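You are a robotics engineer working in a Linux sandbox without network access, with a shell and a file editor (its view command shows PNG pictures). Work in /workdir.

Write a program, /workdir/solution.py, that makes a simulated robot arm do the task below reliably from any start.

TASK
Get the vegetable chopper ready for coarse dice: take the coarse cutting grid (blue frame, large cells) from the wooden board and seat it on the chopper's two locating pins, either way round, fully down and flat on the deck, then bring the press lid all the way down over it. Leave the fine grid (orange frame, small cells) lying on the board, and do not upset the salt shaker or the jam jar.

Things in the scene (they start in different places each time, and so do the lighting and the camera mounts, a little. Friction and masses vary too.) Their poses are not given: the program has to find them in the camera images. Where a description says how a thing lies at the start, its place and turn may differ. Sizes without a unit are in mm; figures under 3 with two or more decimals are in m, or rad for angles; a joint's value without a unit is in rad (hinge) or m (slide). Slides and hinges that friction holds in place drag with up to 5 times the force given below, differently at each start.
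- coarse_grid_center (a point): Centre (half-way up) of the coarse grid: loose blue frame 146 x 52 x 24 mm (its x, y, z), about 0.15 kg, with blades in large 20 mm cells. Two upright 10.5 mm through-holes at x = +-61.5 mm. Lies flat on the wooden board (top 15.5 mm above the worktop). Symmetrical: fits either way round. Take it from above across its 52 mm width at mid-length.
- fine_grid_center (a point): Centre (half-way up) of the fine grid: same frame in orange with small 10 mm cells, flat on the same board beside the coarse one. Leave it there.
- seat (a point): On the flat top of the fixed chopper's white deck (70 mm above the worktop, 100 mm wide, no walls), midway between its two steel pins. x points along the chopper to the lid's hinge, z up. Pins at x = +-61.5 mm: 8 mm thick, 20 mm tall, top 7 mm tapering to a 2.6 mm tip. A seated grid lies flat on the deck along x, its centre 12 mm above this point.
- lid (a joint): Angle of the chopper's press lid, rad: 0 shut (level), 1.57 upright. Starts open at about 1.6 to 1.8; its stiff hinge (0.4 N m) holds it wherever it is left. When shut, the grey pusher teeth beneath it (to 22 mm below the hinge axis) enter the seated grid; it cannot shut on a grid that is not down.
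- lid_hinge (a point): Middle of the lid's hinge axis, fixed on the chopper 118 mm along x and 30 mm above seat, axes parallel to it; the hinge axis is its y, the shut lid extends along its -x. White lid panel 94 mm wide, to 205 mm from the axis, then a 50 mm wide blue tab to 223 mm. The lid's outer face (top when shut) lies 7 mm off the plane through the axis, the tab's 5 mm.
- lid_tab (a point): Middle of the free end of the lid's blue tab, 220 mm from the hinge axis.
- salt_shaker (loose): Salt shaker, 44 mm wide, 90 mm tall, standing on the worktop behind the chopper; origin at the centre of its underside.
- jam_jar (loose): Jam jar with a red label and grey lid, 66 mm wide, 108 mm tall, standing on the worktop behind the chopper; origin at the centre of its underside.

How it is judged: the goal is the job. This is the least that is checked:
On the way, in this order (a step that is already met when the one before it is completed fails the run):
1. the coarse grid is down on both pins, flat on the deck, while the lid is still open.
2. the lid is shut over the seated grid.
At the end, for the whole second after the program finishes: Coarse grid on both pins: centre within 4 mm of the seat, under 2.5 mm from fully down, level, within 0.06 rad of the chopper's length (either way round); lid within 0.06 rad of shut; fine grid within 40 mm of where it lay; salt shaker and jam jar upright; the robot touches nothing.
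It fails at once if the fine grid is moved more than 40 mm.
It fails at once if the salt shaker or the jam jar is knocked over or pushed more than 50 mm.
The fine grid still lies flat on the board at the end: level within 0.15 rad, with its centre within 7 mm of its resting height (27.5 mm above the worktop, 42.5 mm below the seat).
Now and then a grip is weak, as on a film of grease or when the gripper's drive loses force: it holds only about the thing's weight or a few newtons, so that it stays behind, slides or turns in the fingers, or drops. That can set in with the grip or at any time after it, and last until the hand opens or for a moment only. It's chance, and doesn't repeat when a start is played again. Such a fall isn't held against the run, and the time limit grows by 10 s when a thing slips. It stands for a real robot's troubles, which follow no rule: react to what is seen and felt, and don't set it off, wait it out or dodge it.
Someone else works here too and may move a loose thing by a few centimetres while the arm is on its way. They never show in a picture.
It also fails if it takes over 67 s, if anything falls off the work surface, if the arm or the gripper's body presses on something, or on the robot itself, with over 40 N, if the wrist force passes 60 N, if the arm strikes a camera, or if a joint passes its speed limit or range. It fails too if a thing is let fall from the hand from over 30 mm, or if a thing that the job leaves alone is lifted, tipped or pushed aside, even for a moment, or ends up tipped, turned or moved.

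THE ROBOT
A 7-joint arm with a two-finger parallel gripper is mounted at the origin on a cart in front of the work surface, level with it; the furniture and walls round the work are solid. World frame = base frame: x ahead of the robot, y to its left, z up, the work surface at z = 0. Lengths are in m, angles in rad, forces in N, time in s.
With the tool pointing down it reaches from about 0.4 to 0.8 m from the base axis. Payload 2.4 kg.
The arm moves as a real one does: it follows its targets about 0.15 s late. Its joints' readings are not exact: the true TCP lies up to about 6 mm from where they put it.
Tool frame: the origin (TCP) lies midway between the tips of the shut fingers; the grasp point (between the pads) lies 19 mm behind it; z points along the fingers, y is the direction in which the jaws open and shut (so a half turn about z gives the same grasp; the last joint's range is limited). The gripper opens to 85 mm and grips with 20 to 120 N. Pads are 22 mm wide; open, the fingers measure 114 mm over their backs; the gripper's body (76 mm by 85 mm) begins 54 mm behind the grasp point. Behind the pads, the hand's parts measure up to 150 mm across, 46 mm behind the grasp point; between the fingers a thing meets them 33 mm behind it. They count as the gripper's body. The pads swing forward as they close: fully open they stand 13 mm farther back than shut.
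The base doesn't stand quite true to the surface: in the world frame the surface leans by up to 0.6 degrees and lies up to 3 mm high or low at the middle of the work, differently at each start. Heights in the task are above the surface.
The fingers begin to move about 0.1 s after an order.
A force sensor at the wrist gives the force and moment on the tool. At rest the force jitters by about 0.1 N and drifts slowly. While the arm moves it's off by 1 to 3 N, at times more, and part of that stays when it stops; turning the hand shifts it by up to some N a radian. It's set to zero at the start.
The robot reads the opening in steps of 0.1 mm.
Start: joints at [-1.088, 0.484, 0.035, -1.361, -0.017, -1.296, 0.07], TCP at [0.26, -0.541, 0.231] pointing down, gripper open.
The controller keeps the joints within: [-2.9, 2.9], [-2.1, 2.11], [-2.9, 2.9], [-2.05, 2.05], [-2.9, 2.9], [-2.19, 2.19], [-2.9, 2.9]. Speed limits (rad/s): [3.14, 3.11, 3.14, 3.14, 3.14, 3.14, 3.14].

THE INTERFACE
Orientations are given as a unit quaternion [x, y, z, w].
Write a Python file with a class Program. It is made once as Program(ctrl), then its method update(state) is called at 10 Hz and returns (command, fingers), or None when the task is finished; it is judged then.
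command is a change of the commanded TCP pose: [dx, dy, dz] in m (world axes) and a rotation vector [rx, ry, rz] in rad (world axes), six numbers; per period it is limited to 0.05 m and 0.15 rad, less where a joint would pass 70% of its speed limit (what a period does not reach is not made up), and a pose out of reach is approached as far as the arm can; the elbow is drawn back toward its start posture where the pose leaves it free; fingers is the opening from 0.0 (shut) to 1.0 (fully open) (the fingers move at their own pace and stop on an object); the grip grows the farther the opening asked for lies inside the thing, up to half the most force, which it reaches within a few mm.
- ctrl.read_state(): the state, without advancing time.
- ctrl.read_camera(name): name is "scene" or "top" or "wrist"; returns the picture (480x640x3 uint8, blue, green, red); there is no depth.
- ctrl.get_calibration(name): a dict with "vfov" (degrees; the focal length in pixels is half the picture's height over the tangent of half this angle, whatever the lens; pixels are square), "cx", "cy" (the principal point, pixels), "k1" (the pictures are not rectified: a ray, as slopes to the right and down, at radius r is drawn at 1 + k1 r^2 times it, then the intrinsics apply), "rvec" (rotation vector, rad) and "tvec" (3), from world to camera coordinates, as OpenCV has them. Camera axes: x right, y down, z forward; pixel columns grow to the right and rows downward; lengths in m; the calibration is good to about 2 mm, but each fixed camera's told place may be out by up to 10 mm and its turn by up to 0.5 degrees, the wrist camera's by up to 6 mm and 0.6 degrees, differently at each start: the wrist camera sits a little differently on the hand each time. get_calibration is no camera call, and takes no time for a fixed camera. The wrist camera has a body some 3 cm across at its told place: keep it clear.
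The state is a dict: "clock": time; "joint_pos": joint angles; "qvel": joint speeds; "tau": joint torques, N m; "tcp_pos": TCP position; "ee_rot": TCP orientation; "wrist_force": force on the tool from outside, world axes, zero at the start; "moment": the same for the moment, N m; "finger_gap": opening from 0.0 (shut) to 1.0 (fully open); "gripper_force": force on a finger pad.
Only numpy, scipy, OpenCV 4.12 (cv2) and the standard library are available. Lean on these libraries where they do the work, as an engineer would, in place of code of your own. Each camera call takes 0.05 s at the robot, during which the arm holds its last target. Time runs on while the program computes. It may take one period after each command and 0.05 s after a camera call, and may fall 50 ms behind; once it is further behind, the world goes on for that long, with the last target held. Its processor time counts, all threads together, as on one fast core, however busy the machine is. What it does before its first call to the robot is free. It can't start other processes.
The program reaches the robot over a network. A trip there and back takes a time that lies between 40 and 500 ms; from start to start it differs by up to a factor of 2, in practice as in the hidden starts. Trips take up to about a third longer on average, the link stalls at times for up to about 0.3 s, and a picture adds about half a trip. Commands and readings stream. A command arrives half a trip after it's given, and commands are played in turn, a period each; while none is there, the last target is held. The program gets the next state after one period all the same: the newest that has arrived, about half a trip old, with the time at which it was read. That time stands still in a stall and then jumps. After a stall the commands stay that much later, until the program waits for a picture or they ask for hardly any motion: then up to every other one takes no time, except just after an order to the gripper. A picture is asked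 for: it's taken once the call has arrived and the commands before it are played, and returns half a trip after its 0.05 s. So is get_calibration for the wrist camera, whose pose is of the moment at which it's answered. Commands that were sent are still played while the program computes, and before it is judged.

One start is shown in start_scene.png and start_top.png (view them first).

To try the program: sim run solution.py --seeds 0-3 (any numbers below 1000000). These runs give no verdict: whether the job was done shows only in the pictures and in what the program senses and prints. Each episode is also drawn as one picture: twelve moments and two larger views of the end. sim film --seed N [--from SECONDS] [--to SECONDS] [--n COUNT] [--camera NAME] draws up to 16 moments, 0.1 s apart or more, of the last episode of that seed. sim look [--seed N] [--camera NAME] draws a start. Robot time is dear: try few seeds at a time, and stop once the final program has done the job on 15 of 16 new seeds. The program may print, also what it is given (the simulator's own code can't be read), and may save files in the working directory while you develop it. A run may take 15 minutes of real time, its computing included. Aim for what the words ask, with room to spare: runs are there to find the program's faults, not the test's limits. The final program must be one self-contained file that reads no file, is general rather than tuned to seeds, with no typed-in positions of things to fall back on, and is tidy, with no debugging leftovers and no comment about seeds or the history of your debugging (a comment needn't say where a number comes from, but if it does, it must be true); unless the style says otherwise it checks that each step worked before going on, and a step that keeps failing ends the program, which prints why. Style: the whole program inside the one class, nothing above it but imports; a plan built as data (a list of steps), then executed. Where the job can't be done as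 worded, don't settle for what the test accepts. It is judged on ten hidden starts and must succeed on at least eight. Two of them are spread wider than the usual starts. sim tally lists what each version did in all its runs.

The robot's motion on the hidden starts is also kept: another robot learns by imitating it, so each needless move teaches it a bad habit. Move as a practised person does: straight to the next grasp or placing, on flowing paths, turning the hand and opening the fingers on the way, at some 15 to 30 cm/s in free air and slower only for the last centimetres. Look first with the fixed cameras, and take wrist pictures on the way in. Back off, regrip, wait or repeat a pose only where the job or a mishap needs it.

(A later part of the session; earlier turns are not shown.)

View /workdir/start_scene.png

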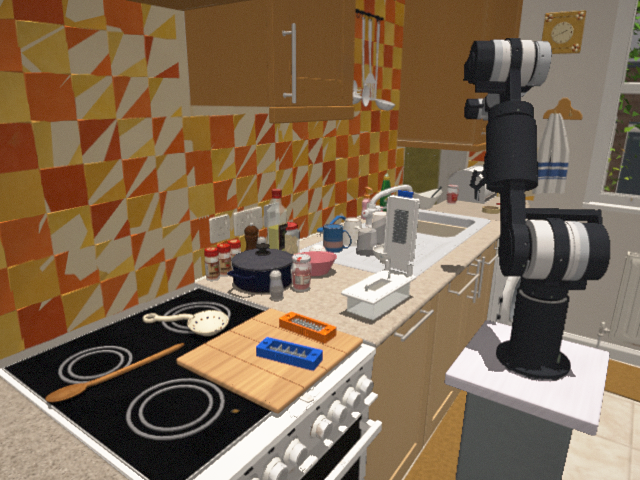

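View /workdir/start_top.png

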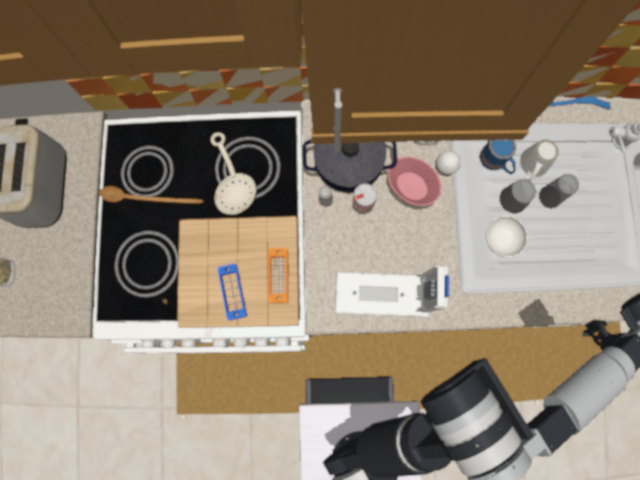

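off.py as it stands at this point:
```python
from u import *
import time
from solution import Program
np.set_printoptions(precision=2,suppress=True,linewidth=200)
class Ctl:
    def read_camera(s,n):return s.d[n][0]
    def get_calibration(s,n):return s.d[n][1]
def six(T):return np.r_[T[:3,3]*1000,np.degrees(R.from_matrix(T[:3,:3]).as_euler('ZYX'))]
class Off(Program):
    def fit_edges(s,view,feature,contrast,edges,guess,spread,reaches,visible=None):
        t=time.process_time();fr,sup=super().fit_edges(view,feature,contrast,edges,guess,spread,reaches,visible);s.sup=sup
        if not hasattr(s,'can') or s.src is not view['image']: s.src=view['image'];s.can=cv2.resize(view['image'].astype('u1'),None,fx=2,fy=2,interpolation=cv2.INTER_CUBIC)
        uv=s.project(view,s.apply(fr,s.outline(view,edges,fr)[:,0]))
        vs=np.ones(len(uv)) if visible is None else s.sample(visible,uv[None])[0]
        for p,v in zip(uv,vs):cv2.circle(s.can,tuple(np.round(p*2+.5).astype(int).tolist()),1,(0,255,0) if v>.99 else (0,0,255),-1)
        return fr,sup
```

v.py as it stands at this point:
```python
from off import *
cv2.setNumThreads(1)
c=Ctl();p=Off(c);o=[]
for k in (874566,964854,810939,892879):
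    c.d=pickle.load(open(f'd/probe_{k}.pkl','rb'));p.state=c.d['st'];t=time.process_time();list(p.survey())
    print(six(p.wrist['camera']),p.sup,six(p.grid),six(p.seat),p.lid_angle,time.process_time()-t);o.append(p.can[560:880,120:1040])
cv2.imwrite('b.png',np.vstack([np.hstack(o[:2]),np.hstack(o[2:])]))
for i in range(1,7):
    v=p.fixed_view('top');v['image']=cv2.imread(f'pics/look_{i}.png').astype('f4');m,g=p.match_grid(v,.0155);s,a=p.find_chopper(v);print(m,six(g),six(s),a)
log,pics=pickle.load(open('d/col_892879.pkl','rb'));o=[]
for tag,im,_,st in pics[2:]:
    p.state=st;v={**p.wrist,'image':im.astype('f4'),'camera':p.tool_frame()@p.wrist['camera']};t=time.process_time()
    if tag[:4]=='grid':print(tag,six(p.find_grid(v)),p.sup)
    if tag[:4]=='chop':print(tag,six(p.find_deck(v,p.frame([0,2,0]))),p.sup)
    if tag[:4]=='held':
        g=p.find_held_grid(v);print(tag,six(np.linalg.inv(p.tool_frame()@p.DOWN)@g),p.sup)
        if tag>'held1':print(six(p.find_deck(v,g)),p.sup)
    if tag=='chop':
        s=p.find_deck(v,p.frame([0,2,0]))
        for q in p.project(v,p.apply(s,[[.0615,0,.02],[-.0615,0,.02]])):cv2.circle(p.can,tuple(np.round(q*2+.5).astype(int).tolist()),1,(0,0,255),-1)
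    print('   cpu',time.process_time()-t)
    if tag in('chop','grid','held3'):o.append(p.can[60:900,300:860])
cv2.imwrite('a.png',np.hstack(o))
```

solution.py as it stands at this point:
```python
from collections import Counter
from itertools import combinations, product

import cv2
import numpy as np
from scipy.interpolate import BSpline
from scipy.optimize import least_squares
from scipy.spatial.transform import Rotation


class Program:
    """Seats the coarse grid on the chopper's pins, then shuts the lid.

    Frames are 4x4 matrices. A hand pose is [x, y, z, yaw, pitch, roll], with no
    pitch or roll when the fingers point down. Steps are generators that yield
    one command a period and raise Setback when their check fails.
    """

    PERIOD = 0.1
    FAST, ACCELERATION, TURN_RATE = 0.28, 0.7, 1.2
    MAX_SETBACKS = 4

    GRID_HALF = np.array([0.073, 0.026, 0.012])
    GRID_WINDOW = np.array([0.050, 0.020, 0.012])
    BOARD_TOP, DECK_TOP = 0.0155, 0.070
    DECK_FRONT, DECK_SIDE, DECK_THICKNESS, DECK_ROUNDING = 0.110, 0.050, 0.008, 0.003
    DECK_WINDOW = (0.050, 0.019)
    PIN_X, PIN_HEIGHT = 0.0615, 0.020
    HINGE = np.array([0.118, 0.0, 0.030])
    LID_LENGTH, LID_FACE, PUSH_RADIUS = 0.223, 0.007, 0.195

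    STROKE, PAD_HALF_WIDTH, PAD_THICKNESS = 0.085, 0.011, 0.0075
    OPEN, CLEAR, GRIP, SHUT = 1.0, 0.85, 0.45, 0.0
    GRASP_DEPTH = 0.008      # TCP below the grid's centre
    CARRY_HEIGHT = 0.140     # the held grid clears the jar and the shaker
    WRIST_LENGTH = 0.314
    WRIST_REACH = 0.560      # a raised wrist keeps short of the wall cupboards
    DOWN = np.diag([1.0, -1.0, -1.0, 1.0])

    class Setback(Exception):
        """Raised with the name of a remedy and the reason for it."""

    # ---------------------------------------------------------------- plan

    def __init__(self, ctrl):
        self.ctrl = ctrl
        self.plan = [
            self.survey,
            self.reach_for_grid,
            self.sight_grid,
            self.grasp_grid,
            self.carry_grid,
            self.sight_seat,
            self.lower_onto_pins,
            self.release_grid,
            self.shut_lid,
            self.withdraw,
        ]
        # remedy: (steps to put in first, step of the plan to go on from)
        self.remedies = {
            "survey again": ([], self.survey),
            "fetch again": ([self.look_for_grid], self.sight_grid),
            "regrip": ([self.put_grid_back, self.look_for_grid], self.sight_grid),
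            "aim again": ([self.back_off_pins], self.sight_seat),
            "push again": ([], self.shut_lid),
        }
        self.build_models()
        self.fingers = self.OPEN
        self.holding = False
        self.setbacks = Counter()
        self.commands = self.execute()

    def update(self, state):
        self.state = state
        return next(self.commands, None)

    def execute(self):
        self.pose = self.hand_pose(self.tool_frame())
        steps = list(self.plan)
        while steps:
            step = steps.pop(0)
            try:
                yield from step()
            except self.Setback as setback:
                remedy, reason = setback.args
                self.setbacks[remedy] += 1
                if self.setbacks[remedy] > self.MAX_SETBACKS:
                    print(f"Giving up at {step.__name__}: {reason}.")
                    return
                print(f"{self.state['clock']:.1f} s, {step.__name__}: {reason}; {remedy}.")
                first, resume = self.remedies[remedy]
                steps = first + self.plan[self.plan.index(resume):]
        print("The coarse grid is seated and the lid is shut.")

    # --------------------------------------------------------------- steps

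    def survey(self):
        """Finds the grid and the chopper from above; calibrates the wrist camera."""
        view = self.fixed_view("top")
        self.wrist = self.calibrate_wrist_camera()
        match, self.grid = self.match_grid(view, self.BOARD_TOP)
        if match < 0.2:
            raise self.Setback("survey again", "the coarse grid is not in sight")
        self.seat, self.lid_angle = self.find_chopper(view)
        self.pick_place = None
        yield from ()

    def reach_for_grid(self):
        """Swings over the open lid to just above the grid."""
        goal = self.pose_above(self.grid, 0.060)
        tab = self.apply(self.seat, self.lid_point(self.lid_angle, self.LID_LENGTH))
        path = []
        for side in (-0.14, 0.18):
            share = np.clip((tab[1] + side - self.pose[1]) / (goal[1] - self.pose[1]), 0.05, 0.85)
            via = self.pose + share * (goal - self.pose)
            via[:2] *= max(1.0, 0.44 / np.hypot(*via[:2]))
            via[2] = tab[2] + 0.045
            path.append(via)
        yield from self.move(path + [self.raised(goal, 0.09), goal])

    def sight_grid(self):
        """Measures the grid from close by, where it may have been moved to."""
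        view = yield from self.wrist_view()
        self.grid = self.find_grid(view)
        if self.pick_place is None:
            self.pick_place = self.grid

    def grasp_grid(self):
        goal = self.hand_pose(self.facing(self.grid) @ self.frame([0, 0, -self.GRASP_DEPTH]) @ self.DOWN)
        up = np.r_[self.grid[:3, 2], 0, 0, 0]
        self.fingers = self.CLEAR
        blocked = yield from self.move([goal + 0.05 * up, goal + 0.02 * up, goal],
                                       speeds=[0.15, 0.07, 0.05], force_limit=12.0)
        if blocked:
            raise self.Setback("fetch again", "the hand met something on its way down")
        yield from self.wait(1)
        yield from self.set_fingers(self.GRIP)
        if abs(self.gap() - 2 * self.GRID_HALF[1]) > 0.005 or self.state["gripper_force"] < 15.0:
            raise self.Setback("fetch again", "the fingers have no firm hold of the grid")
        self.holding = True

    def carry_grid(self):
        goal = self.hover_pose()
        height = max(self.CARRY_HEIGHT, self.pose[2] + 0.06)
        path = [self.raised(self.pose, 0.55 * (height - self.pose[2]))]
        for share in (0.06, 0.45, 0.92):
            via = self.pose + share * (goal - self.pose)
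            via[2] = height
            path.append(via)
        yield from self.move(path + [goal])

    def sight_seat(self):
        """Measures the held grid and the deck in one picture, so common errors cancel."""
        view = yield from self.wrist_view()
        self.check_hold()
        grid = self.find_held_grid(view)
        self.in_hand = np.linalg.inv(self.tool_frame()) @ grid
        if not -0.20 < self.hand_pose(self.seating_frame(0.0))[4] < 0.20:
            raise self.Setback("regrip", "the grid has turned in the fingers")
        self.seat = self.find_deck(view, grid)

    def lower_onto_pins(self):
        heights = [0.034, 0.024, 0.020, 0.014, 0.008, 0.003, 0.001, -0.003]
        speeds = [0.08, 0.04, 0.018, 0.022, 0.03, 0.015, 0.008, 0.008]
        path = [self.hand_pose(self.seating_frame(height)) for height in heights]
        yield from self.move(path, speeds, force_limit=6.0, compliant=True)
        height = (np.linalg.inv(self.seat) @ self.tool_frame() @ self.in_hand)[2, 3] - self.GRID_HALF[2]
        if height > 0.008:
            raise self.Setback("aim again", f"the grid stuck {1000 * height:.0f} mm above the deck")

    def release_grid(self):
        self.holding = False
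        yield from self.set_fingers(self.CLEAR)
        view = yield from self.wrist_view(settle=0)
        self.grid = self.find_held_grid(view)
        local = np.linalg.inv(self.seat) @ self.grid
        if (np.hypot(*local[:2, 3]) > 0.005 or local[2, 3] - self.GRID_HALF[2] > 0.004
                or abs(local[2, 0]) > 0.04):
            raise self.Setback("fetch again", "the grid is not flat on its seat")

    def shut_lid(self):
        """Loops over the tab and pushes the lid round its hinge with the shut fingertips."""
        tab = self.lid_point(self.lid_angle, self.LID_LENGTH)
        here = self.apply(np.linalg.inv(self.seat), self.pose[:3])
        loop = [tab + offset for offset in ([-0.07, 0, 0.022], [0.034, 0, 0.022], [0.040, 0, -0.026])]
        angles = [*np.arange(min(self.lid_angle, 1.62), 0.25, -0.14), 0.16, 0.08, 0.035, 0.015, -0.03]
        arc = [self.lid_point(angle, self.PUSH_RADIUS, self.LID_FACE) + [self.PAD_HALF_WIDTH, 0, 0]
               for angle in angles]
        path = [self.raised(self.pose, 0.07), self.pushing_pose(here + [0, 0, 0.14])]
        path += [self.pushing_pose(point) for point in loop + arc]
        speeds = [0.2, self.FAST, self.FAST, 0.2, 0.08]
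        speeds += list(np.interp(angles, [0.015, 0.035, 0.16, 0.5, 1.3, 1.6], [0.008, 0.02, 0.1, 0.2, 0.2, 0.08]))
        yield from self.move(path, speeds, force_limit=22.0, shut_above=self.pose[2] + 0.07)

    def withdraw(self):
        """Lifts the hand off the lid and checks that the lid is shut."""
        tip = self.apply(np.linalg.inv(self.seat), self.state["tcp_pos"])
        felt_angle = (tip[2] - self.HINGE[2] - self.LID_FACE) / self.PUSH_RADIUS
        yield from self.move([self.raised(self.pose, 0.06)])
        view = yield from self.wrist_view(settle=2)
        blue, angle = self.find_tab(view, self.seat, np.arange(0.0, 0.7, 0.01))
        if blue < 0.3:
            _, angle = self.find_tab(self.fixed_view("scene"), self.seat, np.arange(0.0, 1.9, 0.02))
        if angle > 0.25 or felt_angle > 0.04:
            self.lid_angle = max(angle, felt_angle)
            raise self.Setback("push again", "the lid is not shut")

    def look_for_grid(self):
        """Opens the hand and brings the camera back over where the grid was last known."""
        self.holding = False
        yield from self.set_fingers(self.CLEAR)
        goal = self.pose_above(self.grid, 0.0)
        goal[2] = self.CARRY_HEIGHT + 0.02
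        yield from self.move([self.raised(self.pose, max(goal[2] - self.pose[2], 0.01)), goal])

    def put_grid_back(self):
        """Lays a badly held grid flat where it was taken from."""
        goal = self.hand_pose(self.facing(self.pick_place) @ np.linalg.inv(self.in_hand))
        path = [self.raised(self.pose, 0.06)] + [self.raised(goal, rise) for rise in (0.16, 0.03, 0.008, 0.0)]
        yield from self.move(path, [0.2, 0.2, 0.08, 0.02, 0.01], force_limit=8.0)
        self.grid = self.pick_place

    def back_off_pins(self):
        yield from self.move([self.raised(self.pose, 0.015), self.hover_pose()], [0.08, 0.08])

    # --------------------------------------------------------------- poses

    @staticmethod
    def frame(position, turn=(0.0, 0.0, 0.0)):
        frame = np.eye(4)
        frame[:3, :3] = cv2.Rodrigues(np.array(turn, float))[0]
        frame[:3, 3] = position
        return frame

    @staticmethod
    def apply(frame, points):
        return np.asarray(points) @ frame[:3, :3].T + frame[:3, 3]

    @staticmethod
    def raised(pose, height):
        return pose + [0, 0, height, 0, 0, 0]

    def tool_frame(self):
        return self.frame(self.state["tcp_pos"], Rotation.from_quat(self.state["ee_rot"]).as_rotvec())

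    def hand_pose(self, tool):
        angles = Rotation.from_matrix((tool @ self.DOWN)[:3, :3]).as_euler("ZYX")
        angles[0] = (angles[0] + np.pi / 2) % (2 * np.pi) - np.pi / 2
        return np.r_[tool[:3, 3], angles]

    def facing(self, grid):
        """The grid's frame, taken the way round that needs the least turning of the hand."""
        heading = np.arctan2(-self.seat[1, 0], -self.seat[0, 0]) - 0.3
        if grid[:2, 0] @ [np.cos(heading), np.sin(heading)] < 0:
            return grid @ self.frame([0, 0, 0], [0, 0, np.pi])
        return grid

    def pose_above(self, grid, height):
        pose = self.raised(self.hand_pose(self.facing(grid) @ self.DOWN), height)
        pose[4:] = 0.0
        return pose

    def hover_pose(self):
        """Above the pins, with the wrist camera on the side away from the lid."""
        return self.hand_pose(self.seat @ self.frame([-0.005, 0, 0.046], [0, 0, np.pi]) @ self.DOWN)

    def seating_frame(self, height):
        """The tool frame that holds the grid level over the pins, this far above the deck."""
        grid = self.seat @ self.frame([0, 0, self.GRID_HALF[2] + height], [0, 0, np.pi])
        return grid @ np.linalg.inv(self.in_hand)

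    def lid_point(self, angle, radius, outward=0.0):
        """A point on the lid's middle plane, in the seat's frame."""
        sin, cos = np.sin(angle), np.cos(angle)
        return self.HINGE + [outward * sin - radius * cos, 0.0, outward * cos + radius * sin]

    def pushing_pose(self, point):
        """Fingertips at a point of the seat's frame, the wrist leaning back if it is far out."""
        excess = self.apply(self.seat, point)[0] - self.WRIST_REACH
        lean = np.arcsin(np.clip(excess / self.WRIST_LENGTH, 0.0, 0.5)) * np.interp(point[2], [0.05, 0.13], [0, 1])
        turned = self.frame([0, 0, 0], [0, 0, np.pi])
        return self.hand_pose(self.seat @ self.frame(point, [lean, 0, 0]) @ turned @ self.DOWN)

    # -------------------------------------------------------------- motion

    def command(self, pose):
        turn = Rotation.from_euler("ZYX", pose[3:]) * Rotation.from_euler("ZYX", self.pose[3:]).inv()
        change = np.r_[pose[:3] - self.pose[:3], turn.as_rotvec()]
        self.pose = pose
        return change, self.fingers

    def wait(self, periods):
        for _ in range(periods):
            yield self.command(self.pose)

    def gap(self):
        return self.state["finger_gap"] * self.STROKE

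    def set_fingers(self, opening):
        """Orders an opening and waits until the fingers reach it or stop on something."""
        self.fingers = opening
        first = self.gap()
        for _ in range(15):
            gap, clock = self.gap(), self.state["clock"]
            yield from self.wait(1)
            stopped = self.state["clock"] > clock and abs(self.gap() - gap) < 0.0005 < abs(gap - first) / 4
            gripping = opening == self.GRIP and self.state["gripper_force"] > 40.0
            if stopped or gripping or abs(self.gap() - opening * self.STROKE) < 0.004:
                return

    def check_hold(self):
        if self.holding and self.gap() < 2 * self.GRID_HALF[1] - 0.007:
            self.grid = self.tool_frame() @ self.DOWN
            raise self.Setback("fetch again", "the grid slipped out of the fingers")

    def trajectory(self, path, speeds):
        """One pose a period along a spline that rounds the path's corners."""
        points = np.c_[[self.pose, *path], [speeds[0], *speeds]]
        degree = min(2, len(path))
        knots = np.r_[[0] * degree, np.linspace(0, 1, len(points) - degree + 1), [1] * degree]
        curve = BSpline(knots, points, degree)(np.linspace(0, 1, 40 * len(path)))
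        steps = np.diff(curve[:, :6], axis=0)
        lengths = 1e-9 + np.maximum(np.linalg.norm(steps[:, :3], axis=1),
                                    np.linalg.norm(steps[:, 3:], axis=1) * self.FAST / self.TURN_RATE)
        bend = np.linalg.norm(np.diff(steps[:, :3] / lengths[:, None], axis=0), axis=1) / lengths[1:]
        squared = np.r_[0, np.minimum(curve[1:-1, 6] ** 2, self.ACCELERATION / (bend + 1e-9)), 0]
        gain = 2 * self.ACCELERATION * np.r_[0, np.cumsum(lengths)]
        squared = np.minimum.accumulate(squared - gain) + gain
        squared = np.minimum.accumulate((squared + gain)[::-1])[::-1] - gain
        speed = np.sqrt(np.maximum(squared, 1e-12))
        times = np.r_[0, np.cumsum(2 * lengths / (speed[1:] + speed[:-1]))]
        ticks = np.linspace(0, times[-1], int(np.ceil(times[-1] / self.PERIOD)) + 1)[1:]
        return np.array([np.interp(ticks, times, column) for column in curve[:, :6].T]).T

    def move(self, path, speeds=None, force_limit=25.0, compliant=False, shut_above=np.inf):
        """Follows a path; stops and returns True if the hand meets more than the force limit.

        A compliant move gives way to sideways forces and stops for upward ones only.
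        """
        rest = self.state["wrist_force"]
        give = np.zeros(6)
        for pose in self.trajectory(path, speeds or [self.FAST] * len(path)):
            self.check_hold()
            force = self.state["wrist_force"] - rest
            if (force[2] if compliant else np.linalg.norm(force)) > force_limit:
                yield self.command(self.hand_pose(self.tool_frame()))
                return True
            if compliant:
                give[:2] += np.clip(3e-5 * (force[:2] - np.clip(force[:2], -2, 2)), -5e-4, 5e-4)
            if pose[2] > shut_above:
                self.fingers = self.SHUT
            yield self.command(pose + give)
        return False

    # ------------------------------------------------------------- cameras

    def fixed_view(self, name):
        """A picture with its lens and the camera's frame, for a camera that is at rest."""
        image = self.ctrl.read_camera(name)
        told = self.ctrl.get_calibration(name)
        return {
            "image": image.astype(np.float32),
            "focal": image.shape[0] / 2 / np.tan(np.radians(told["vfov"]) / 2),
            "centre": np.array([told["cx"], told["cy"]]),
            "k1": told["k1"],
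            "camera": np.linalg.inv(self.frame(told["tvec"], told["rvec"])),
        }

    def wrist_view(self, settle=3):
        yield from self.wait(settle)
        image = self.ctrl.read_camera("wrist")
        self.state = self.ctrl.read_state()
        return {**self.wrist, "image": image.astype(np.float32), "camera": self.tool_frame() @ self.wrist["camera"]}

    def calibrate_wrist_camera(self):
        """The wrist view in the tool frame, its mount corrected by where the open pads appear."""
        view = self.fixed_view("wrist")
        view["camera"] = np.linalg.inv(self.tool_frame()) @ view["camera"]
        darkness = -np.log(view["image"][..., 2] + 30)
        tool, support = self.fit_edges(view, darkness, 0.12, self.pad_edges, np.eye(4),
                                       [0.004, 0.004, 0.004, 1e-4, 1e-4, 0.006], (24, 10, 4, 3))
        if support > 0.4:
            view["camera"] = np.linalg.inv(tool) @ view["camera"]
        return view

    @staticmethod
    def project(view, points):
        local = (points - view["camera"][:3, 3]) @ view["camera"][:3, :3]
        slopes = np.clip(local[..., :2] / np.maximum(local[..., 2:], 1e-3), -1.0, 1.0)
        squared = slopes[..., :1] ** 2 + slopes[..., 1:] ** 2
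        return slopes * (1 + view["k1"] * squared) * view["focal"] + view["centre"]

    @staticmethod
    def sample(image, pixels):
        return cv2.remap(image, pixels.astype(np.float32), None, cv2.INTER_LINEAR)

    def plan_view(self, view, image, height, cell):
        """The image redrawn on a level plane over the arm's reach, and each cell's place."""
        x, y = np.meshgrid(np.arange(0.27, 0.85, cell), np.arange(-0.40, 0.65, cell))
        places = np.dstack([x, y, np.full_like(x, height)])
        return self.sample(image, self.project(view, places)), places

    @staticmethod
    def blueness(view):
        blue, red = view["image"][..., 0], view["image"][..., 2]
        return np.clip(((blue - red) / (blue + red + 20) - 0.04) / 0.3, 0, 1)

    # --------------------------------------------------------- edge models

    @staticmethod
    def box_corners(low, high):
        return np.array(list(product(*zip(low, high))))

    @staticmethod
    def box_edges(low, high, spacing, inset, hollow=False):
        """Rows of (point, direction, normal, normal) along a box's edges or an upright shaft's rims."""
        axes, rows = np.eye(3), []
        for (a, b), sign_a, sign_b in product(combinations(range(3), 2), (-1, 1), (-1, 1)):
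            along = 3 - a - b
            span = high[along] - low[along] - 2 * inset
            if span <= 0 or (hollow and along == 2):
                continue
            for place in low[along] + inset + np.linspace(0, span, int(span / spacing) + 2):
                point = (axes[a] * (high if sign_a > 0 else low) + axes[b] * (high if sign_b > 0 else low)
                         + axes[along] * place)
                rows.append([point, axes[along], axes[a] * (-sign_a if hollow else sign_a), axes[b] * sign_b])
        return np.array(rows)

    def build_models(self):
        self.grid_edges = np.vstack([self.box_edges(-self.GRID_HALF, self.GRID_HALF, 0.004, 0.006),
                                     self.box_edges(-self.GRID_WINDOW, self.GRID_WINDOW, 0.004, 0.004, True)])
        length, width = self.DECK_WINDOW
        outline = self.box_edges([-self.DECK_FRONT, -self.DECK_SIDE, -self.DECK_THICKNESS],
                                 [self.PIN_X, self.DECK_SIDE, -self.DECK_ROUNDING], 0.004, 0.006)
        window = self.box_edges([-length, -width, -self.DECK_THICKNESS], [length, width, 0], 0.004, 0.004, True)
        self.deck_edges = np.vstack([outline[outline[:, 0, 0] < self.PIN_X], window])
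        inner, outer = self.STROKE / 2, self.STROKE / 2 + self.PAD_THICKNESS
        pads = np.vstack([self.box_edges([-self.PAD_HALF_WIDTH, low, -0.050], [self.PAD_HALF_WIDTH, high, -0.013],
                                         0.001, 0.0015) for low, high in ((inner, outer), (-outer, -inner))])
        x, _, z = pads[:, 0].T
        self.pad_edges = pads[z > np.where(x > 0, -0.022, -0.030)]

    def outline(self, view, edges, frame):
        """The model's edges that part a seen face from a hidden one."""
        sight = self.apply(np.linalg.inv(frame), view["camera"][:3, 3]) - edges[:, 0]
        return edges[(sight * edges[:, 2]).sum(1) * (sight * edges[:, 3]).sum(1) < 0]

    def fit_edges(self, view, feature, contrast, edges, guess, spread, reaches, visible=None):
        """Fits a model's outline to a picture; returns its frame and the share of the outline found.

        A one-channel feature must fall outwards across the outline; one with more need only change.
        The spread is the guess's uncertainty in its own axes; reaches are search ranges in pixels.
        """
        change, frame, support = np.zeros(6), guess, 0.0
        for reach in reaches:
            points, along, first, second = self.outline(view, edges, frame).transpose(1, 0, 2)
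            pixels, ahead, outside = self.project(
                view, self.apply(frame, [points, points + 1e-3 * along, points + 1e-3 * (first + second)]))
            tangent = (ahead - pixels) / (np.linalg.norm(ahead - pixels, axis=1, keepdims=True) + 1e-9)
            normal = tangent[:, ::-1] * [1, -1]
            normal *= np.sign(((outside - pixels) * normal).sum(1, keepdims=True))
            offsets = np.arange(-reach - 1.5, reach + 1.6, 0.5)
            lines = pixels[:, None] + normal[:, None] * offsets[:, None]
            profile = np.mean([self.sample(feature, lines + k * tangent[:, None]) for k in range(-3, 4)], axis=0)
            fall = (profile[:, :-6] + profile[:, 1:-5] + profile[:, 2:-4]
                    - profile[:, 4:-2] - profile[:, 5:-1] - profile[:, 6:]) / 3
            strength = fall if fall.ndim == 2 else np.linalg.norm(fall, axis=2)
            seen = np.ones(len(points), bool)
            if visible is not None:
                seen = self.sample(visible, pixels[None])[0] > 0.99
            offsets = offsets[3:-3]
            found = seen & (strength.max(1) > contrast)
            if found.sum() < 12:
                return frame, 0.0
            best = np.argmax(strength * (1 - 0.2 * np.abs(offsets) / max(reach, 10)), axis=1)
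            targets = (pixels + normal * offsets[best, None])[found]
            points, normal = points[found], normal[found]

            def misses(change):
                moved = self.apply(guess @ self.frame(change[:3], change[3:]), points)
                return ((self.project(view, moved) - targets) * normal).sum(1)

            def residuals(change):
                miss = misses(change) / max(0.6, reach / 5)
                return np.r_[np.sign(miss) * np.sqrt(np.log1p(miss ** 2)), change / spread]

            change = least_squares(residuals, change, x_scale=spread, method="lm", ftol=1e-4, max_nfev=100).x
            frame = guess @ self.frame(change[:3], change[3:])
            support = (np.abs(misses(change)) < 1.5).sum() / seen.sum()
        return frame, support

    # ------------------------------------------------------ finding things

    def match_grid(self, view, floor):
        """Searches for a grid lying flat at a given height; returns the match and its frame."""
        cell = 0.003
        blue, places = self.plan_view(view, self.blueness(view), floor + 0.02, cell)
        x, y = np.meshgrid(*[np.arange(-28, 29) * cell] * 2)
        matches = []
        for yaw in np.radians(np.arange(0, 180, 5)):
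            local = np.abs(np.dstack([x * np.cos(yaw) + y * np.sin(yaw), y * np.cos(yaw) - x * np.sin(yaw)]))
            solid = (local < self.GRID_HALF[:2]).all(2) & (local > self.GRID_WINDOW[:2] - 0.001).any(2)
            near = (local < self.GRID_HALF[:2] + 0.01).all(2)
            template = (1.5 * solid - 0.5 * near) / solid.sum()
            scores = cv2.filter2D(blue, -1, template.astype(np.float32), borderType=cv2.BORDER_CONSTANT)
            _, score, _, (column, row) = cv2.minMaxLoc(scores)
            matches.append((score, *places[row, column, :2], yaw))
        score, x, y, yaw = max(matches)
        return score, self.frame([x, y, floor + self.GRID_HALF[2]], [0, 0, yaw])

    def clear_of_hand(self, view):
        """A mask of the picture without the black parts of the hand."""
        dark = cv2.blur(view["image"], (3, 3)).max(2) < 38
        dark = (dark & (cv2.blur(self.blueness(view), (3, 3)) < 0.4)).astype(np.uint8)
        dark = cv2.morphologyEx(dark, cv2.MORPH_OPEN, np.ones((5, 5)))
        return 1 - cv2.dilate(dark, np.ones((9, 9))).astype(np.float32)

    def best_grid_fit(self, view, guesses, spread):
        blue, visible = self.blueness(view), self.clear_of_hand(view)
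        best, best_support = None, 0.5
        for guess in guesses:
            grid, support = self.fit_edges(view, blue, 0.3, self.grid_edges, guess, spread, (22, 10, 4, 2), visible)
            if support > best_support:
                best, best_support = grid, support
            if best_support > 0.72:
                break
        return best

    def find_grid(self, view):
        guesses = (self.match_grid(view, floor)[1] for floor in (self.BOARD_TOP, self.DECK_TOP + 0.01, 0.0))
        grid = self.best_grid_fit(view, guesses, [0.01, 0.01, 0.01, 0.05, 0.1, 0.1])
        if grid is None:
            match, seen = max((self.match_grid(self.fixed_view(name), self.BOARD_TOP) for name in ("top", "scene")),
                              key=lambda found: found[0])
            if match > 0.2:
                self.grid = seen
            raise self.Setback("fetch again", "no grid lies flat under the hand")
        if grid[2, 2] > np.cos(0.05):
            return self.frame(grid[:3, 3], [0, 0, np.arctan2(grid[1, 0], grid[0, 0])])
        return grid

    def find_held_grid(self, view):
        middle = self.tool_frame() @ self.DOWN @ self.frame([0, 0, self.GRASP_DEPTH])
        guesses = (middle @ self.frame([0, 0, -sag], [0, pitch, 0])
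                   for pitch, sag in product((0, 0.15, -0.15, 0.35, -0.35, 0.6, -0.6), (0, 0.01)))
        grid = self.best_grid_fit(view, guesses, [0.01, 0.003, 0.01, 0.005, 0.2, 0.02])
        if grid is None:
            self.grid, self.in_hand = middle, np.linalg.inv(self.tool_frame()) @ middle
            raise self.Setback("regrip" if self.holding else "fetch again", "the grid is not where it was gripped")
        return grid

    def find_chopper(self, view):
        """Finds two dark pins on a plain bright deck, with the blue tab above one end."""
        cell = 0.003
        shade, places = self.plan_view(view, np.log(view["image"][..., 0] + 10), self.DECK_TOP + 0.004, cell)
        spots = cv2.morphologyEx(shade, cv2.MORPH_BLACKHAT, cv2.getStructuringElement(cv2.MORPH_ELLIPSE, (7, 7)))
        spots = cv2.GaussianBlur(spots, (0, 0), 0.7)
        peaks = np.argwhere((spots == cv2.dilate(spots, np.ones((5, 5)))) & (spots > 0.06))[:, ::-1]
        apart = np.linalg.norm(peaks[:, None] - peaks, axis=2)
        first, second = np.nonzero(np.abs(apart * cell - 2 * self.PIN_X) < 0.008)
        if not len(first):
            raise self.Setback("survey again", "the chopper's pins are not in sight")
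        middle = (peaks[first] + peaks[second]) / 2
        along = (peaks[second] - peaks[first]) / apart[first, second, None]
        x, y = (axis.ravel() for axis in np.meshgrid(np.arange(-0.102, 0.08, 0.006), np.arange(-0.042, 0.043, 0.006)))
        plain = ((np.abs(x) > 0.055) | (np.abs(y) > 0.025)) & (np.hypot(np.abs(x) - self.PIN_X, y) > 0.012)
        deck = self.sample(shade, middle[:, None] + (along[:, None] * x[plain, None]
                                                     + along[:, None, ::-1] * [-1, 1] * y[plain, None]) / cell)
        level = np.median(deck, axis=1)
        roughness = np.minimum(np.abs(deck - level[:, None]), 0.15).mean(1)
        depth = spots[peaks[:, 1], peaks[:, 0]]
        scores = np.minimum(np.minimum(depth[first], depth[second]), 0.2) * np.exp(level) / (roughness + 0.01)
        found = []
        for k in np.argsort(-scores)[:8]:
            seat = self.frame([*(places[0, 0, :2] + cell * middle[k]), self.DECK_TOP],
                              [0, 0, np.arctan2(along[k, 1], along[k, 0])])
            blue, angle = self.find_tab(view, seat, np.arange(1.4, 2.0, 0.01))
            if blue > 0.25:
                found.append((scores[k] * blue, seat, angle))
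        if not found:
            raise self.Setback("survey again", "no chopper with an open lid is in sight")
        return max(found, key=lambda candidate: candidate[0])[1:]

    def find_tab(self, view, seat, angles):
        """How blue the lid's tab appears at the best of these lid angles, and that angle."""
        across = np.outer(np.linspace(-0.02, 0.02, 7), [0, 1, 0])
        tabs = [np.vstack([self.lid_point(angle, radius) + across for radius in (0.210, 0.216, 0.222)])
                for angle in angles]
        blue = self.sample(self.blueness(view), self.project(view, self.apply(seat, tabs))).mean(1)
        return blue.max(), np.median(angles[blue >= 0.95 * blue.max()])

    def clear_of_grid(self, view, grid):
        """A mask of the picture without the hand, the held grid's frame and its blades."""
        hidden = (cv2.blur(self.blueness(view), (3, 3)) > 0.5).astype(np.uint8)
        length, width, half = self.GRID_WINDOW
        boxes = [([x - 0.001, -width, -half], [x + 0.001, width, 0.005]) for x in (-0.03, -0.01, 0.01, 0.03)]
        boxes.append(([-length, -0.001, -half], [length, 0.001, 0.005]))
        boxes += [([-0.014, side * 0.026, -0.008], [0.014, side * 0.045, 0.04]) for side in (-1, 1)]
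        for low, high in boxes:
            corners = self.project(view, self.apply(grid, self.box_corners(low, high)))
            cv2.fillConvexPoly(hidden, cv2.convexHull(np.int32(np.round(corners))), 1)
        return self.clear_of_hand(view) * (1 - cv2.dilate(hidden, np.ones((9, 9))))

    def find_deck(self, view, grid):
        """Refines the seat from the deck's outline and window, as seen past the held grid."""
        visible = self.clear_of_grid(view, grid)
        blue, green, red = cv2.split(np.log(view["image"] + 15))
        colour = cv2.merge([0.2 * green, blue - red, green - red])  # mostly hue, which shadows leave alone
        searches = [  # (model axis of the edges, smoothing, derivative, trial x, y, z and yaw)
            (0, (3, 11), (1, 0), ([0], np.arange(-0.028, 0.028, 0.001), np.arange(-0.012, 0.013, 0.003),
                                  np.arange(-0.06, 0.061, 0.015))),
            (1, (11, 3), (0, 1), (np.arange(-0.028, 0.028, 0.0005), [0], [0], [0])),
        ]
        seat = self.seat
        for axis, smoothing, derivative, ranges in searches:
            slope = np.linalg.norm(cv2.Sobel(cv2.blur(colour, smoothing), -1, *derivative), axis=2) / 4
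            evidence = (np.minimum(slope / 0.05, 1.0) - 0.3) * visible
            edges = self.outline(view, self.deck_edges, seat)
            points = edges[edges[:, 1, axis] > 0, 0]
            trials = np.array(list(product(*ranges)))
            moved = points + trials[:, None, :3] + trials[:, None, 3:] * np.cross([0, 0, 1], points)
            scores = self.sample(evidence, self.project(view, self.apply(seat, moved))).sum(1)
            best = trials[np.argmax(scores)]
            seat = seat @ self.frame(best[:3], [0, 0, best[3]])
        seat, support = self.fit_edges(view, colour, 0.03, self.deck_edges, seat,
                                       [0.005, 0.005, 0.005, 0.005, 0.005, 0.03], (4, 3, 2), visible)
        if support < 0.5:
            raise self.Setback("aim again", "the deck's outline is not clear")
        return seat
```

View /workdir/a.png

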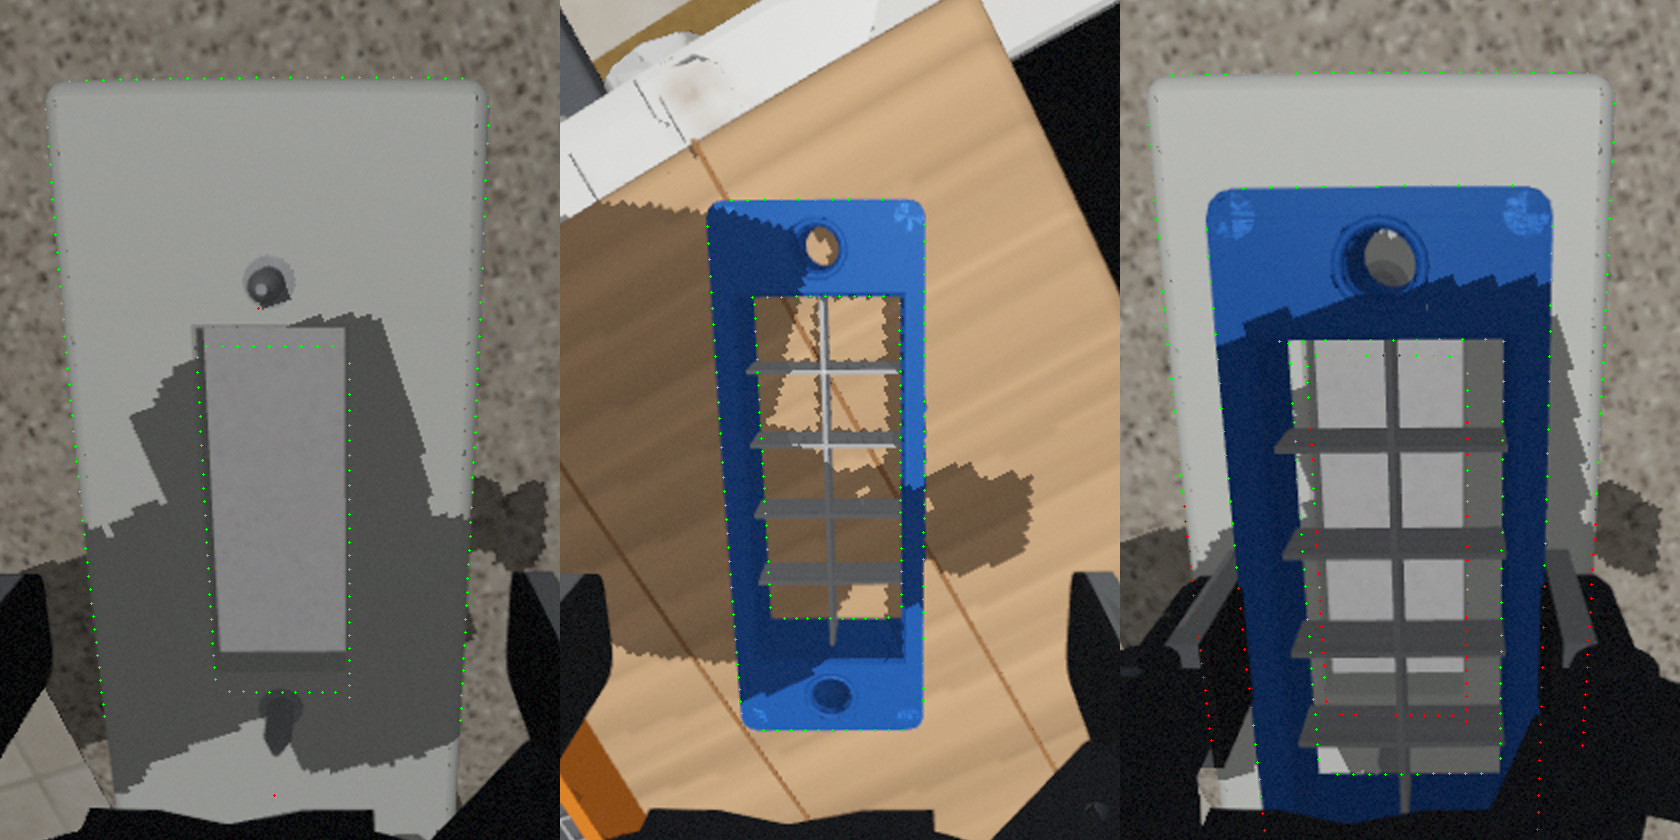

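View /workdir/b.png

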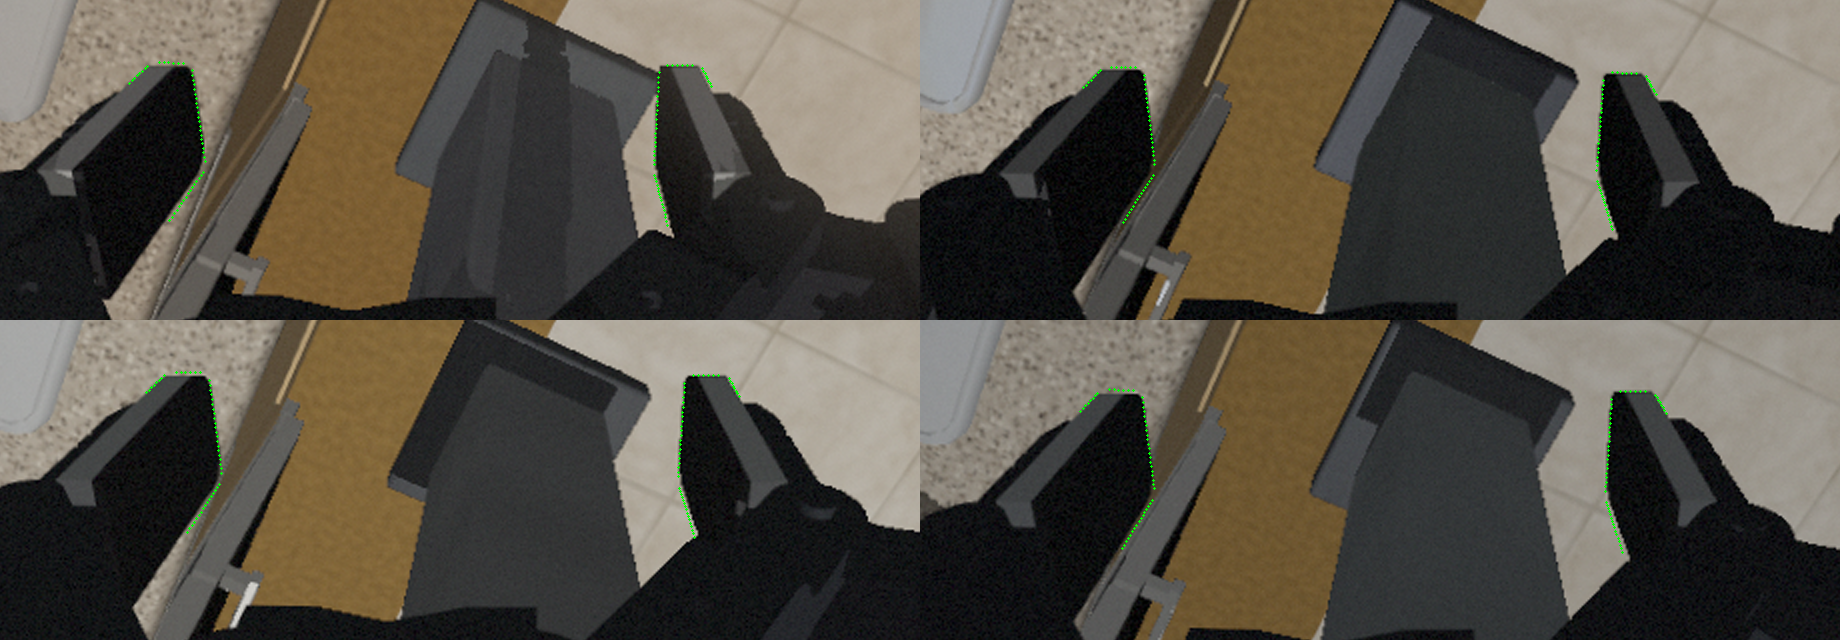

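```bash
cd /workdir; cat > v.py <<'E'
from off import *
from scipy.optimize import least_squares
c=Ctl();p=Off(c);o=[]
c.d=pickle.load(open(f'd/probe_892879.pkl','rb'));p.state=c.d['st'];list(p.survey())
log,pics=pickle.load(open('d/col_892879.pkl','rb'))
tag,im,_,st=pics[3];p.state=st;v={**p.wrist,'image':im.astype('f4'),'camera':p.tool_frame()@p.wrist['camera']}
f=lambda a:(np.array(a,float)+.5)/3-.5+[160,50]
uv=f([[361.5,374],[373.5,362],[391.5,1000],[387,1067]]);P=np.array([[-.0615,0,.02],[-.0615,0,0.0003],[.0615,0,0.0003],[.0615,0,.02]])
F=lambda x:p.frame(x[:3],[0,0,x[3]])
r=least_squares(lambda x:(p.project(v,p.apply(F(x),P))-uv).ravel(),[.47,-.06,.07,-1.9]);print(six(F(r.x)),r.fun);S=F(r.x)
for tag,im,_,st in pics[2:4]:
  p.state=st;v={**p.wrist,'image':im.astype('f4'),'camera':p.tool_frame()@p.wrist['camera']}
  print('cam',p.apply(np.linalg.inv(S),v['camera'][:3,3])*1000)
  ys=np.arange(-.06,.06,.0002);xs=np.arange(-.12,.09,.0002);Y,X=np.meshgrid(ys,xs)
  w=p.sample(v['image'],p.project(v,p.apply(S,np.dstack([X,Y,X*0]))));o.append(w*1.4)
  b,g,rr=cv2.split(np.log(w+15));col=cv2.merge([.2*g,b-rr,g-rr])
  from scipy.signal import find_peaks
  for nm,pr,ax in(('y',col[380:520].mean(0),ys),('y',col[650:800].mean(0),ys),('x',col[:,340:380].mean(1),xs),('x',col[:,225:260].mean(1),xs)):
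    d=np.linalg.norm(pr[6:]-pr[:-6],axis=1);k,_=find_peaks(d,height=.02,distance=5);print(nm,[(round(ax[i+3]*1000,1).item(),round(float(d[i]),2)) for i in k])
cv2.imwrite('a.png',np.hstack(o))
E
python3 v.py
```

View /workdir/a.png

```text
[ 465.84  -65.19   68.9  -109.63    0.      0.  ] [-0.21 -0.11  0.23  0.13  0.78  0.13 -0.72 -0.12]
cam [-77.98  20.21 270.21]
y [(-54.4, 0.1), (-20.2, 0.07), (-18.8, 0.1), (17.6, 0.08), (33.6, 0.03), (52.2, 0.12)]
y [(-54.6, 0.09), (-19.0, 0.1), (17.4, 0.1), (52.0, 0.11), (57.2, 0.03)]
x [(-109.0, 0.11), (-50.4, 0.04), (-49.2, 0.02), (45.2, 0.08)]
x [(-111.0, 0.02), (-109.2, 0.11), (-50.6, 0.03), (45.2, 0.09), (81.6, 0.05)]
cam [-77.95  20.2  195.17]
y [(-53.2, 0.12), (-19.4, 0.02), (-17.4, 0.11), (18.6, 0.1), (52.8, 0.13)]
y [(-53.4, 0.11), (-19.4, 0.02), (-17.6, 0.11), (18.4, 0.1), (52.8, 0.12), (54.8, 0.02)]
x [(-115.8, 0.02), (-109.2, 0.12), (-52.2, 0.08), (-50.2, 0.1), (42.8, 0.08), (84.8, 0.06)]
x [(-117.0, 0.02), (-114.6, 0.02), (-111.6, 0.02), (-109.6, 0.14), (-50.8, 0.04), (43.4, 0.09), (49.4, 0.03), (66.6, 0.05), (70.2, 0.03)]
[ WARN:0@1.033] global loadsave.cpp:1063 imwrite_ Unsupported depth image for selected encoder is fallbacked to CV_8U.
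```

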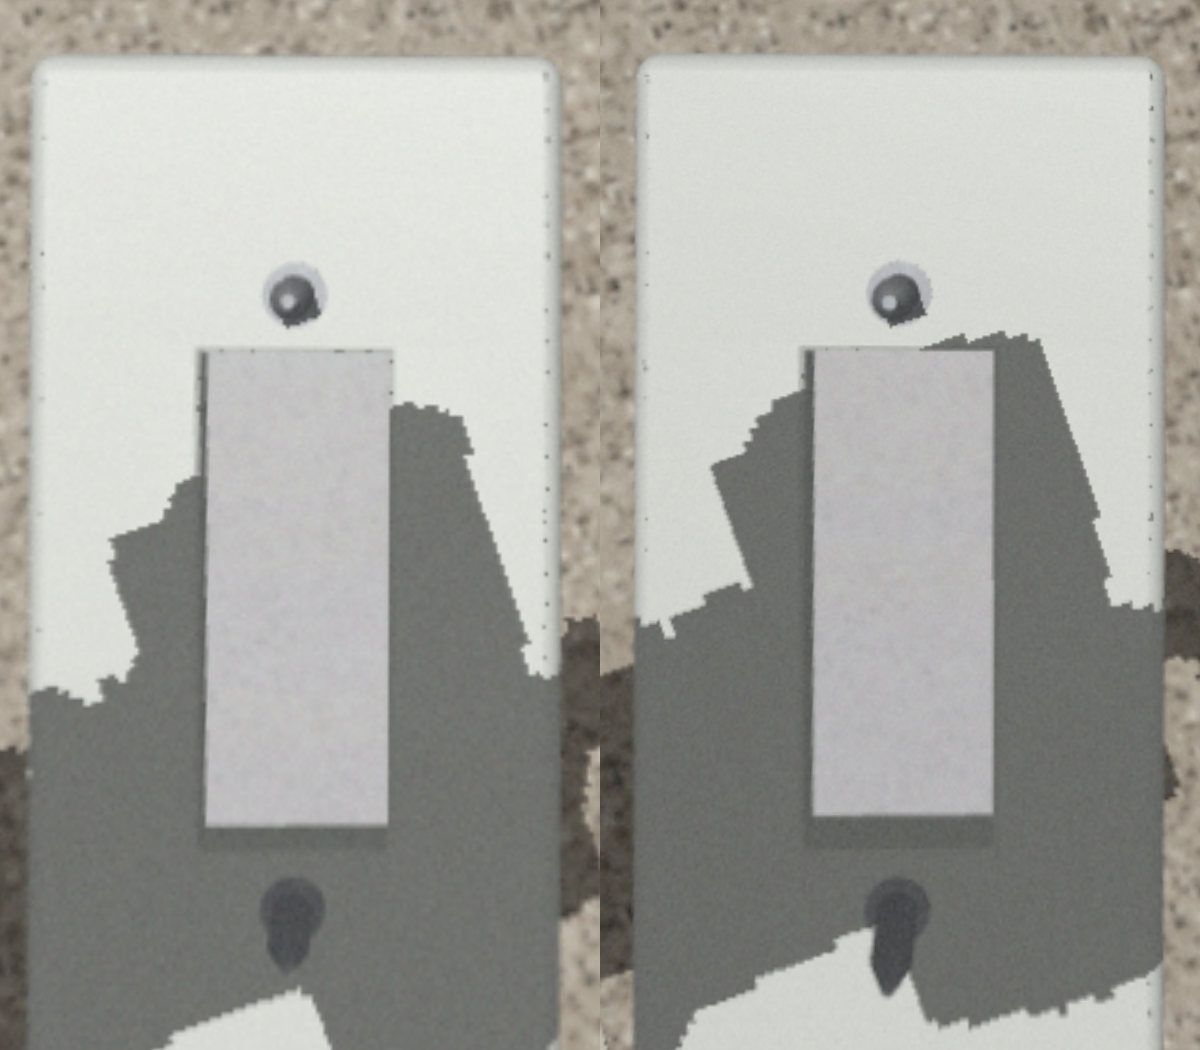

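```bash
cd /workdir; sed -i 's/= 0.110, 0.050, 0.008, 0.003$/= 0.1095, 0.054, 0.010, 0.0033/' solution.py
cat > hook.py <<'E'

import pickle
np.set_printoptions(precision=1,suppress=True,linewidth=200)
def six(T):return np.r_[T[:3,3]*1000,np.degrees(Rotation.from_matrix(T[:3,:3]).as_euler('ZYX'))]
Base=Program
class Spy:
    def __init__(s,c,p):s.c=c;s.p=p
    def read_state(s):return s.c.read_state()
    def get_calibration(s,n):
        k=s.c.get_calibration(n);s.p.cal[n]=k;return k
    def read_camera(s,n):
        im=s.c.read_camera(n);s.p.pics.append((s.p.cur(),n,im,s.c.read_state(),getattr(s.p,'seat',None)));return im
class Program(Base):
    def __init__(s,c):
        s.pics=[];s.log=[];s.cal={};super().__init__(Spy(c,s))
    def cur(s):
        f=s.commands.gi_frame
        return f.f_locals['step'].__name__ if f and 'step' in f.f_locals else 'end'
    def update(s,st):
        r=super().update(st)
        if not hasattr(s,'fh'):
            k=int(abs(s.cal['top']['tvec'][0])*1e7);print('id',k);s.fh=open('d/run_%d.pkl'%k,'wb');pickle.dump(('cal',s.cal),s.fh)
        for p in s.pics:pickle.dump(('pic',p),s.fh)
        s.pics=[];pickle.dump(('log',(s.cur(),st,s.pose,s.fingers,getattr(s,'seat',None))),s.fh);s.fh.flush()
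        return r
    def fit_edges(s,view,f,c,edges,*a):
        fr,sup=super().fit_edges(view,f,c,edges,*a)
        nm='grid' if edges is s.grid_edges else 'deck' if edges is s.deck_edges else 'other'
        x=''
        if nm=='grid':x='hand %s'%six(np.linalg.inv(s.tool_frame()@s.DOWN)@fr) if s.cur()!='release_grid' else 'seat %s'%six(np.linalg.inv(s.seat)@fr)
        if nm=='deck':x='change %s lid %.2f'%(six(np.linalg.inv(s.seat)@fr),s.lid_angle)
        print('  %.1f'%s.state['clock'],s.cur(),nm,six(fr),'%.2f'%sup,x);return fr,sup
    def find_tab(s,*a):
        r=super().find_tab(*a)
        if s.cur()!='survey':print('  tab %.2f %.2f'%r)
        return r
E
cat > show.py <<'E'
import pickle,sys,numpy as np
def load(k):
    f=open(f'd/run_{k}.pkl','rb');o={'cal':[],'pic':[],'log':[]}
    while 1:
        try:a,b=pickle.load(f);o[a].append(b)
        except EOFError:return o
if __name__=='__main__':
    np.set_printoptions(precision=1,suppress=True,linewidth=200)
    for n,st,p,f,S in load(sys.argv[1])['log']:
        if any(a in n for a in sys.argv[2:]):
            L=lambda q:(np.linalg.inv(S)@np.r_[q,1])[:3]*1000
            print('%.2f'%st['clock'],n[:9],L(p[:3]),L(st['tcp_pos']),st['wrist_force'],st['moment']*10,f,'%.1f %.0f'%(st['finger_gap']*85,st['gripper_force']))
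E
cat solution.py hook.py > dev.py; sim run dev.py --seeds 0-2
```

```text
seed 0: ran (20.39 s, 0.52 s of it while the program computed)
  peaks (forces smoothed over 0.04 s; joint_speed as a share of its limit): {'wrist_N': 41.14, 'joint_speed': 0.52}
  printed:
      0.0 survey other [-4.   2.7 -3.5  0.  -0.  -0. ] 0.72 
    id 892879
      5.5 sight_grid grid [456.6 384.8  27.7 151.6  -0.4  -0.4] 0.95 hand [  -3.2   -6.3  -60.8 -178.4   -0.4   -0.3]
      10.1 sight_seat grid [475.1 -57.6 125.2  70.3   0.2   0.5] 0.87 hand [0.3 0.1 8.8 0.1 0.2 0.5]
      10.1 sight_seat deck [ 464.5  -64.6   67.8 -109.6   -0.    -0.1] 0.99 change [ 5.2 -8.2 -2.2  0.1 -0.  -0.1] lid 1.62
      12.7 release_grid grid [464.7 -64.7  81.3  70.3   0.3   0.5] 0.89 seat [ -0.    0.2  13.5 180.    0.3   0.4]
      tab 1.00 0.03
    The coarse grid is seated and the lid is shut.
seed 1: ran (20.32 s, 0.57 s of it while the program computed)
  peaks (forces smoothed over 0.04 s; joint_speed as a share of its limit): {'wrist_N': 42.58, 'joint_speed': 0.38}
  printed:
      0.0 survey other [-3.1 -3.1 -2.7  0.  -0.  -0. ] 0.79 
    id 874566
      5.3 sight_grid grid [510.5 316.8  22.4  49.3   1.8   0.9] 0.82 hand [ -9.9 -16.2 -66.2  -0.7   1.9   0.9]
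      9.8 sight_seat grid [ 475.  -107.7  126.2  107.2    1.1    0.2] 0.91 hand [1.4 0.2 9.6 0.1 1.1 0.2]
      9.8 sight_seat deck [ 480.  -130.8   66.4  -72.3    0.1   -0.1] 1.00 change [17.5 -2.3 -3.6  0.6  0.1 -0.1] lid 1.77
      12.4 release_grid grid [ 479.9 -130.7   79.5  107.7    0.4    0.7] 0.92 seat [  -0.1   -0.1   13.1 -179.9    0.5    0.6]
      tab 1.00 0.04
    The coarse grid is seated and the lid is shut.
seed 2: ran (21.31 s, 0.55 s of it while the program computed)
  peaks (forces smoothed over 0.04 s; joint_speed as a share of its limit): {'wrist_N': 37.01, 'joint_speed': 0.34}; upsets: ['coarse_grid was moved 19 mm at 4.6 s']
  printed:
      0.0 survey other [-5.3  1.8 -0.6  0.5 -0.  -0. ] 0.67 
    id 964854
      5.6 sight_grid grid [478.8 377.6  25.4  17.3  -0.   -0.3] 0.97 hand [  3.8 -19.7 -63.6  -2.7   0.1  -0.2]
      10.4 sight_seat grid [578.8 -90.5 124.9  74.4   0.2   0. ] 0.83 hand [0.6 0.2 7.5 0.2 0.2 0.1]
      10.4 sight_seat deck [ 566.5  -99.9   64.2 -106.6    0.    -0. ] 0.98 change [ 7.2 -9.4 -5.8 -0.8  0.  -0. ] lid 1.75
      13.0 release_grid grid [566.6 -99.9  77.7  73.4   0.1  -0. ] 0.89 seat [   0.     0.1   13.5 -180.     0.1   -0. ]
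      tab 1.00 0.04
    The coarse grid is seated and the lid is shut.
seed 0 drawn, picture: /workdir/pics/film_10_0.png
seed 1 drawn, picture: /workdir/pics/film_10_1.png
seed 2 drawn, picture: /workdir/pics/film_10_2.png
3 run
```

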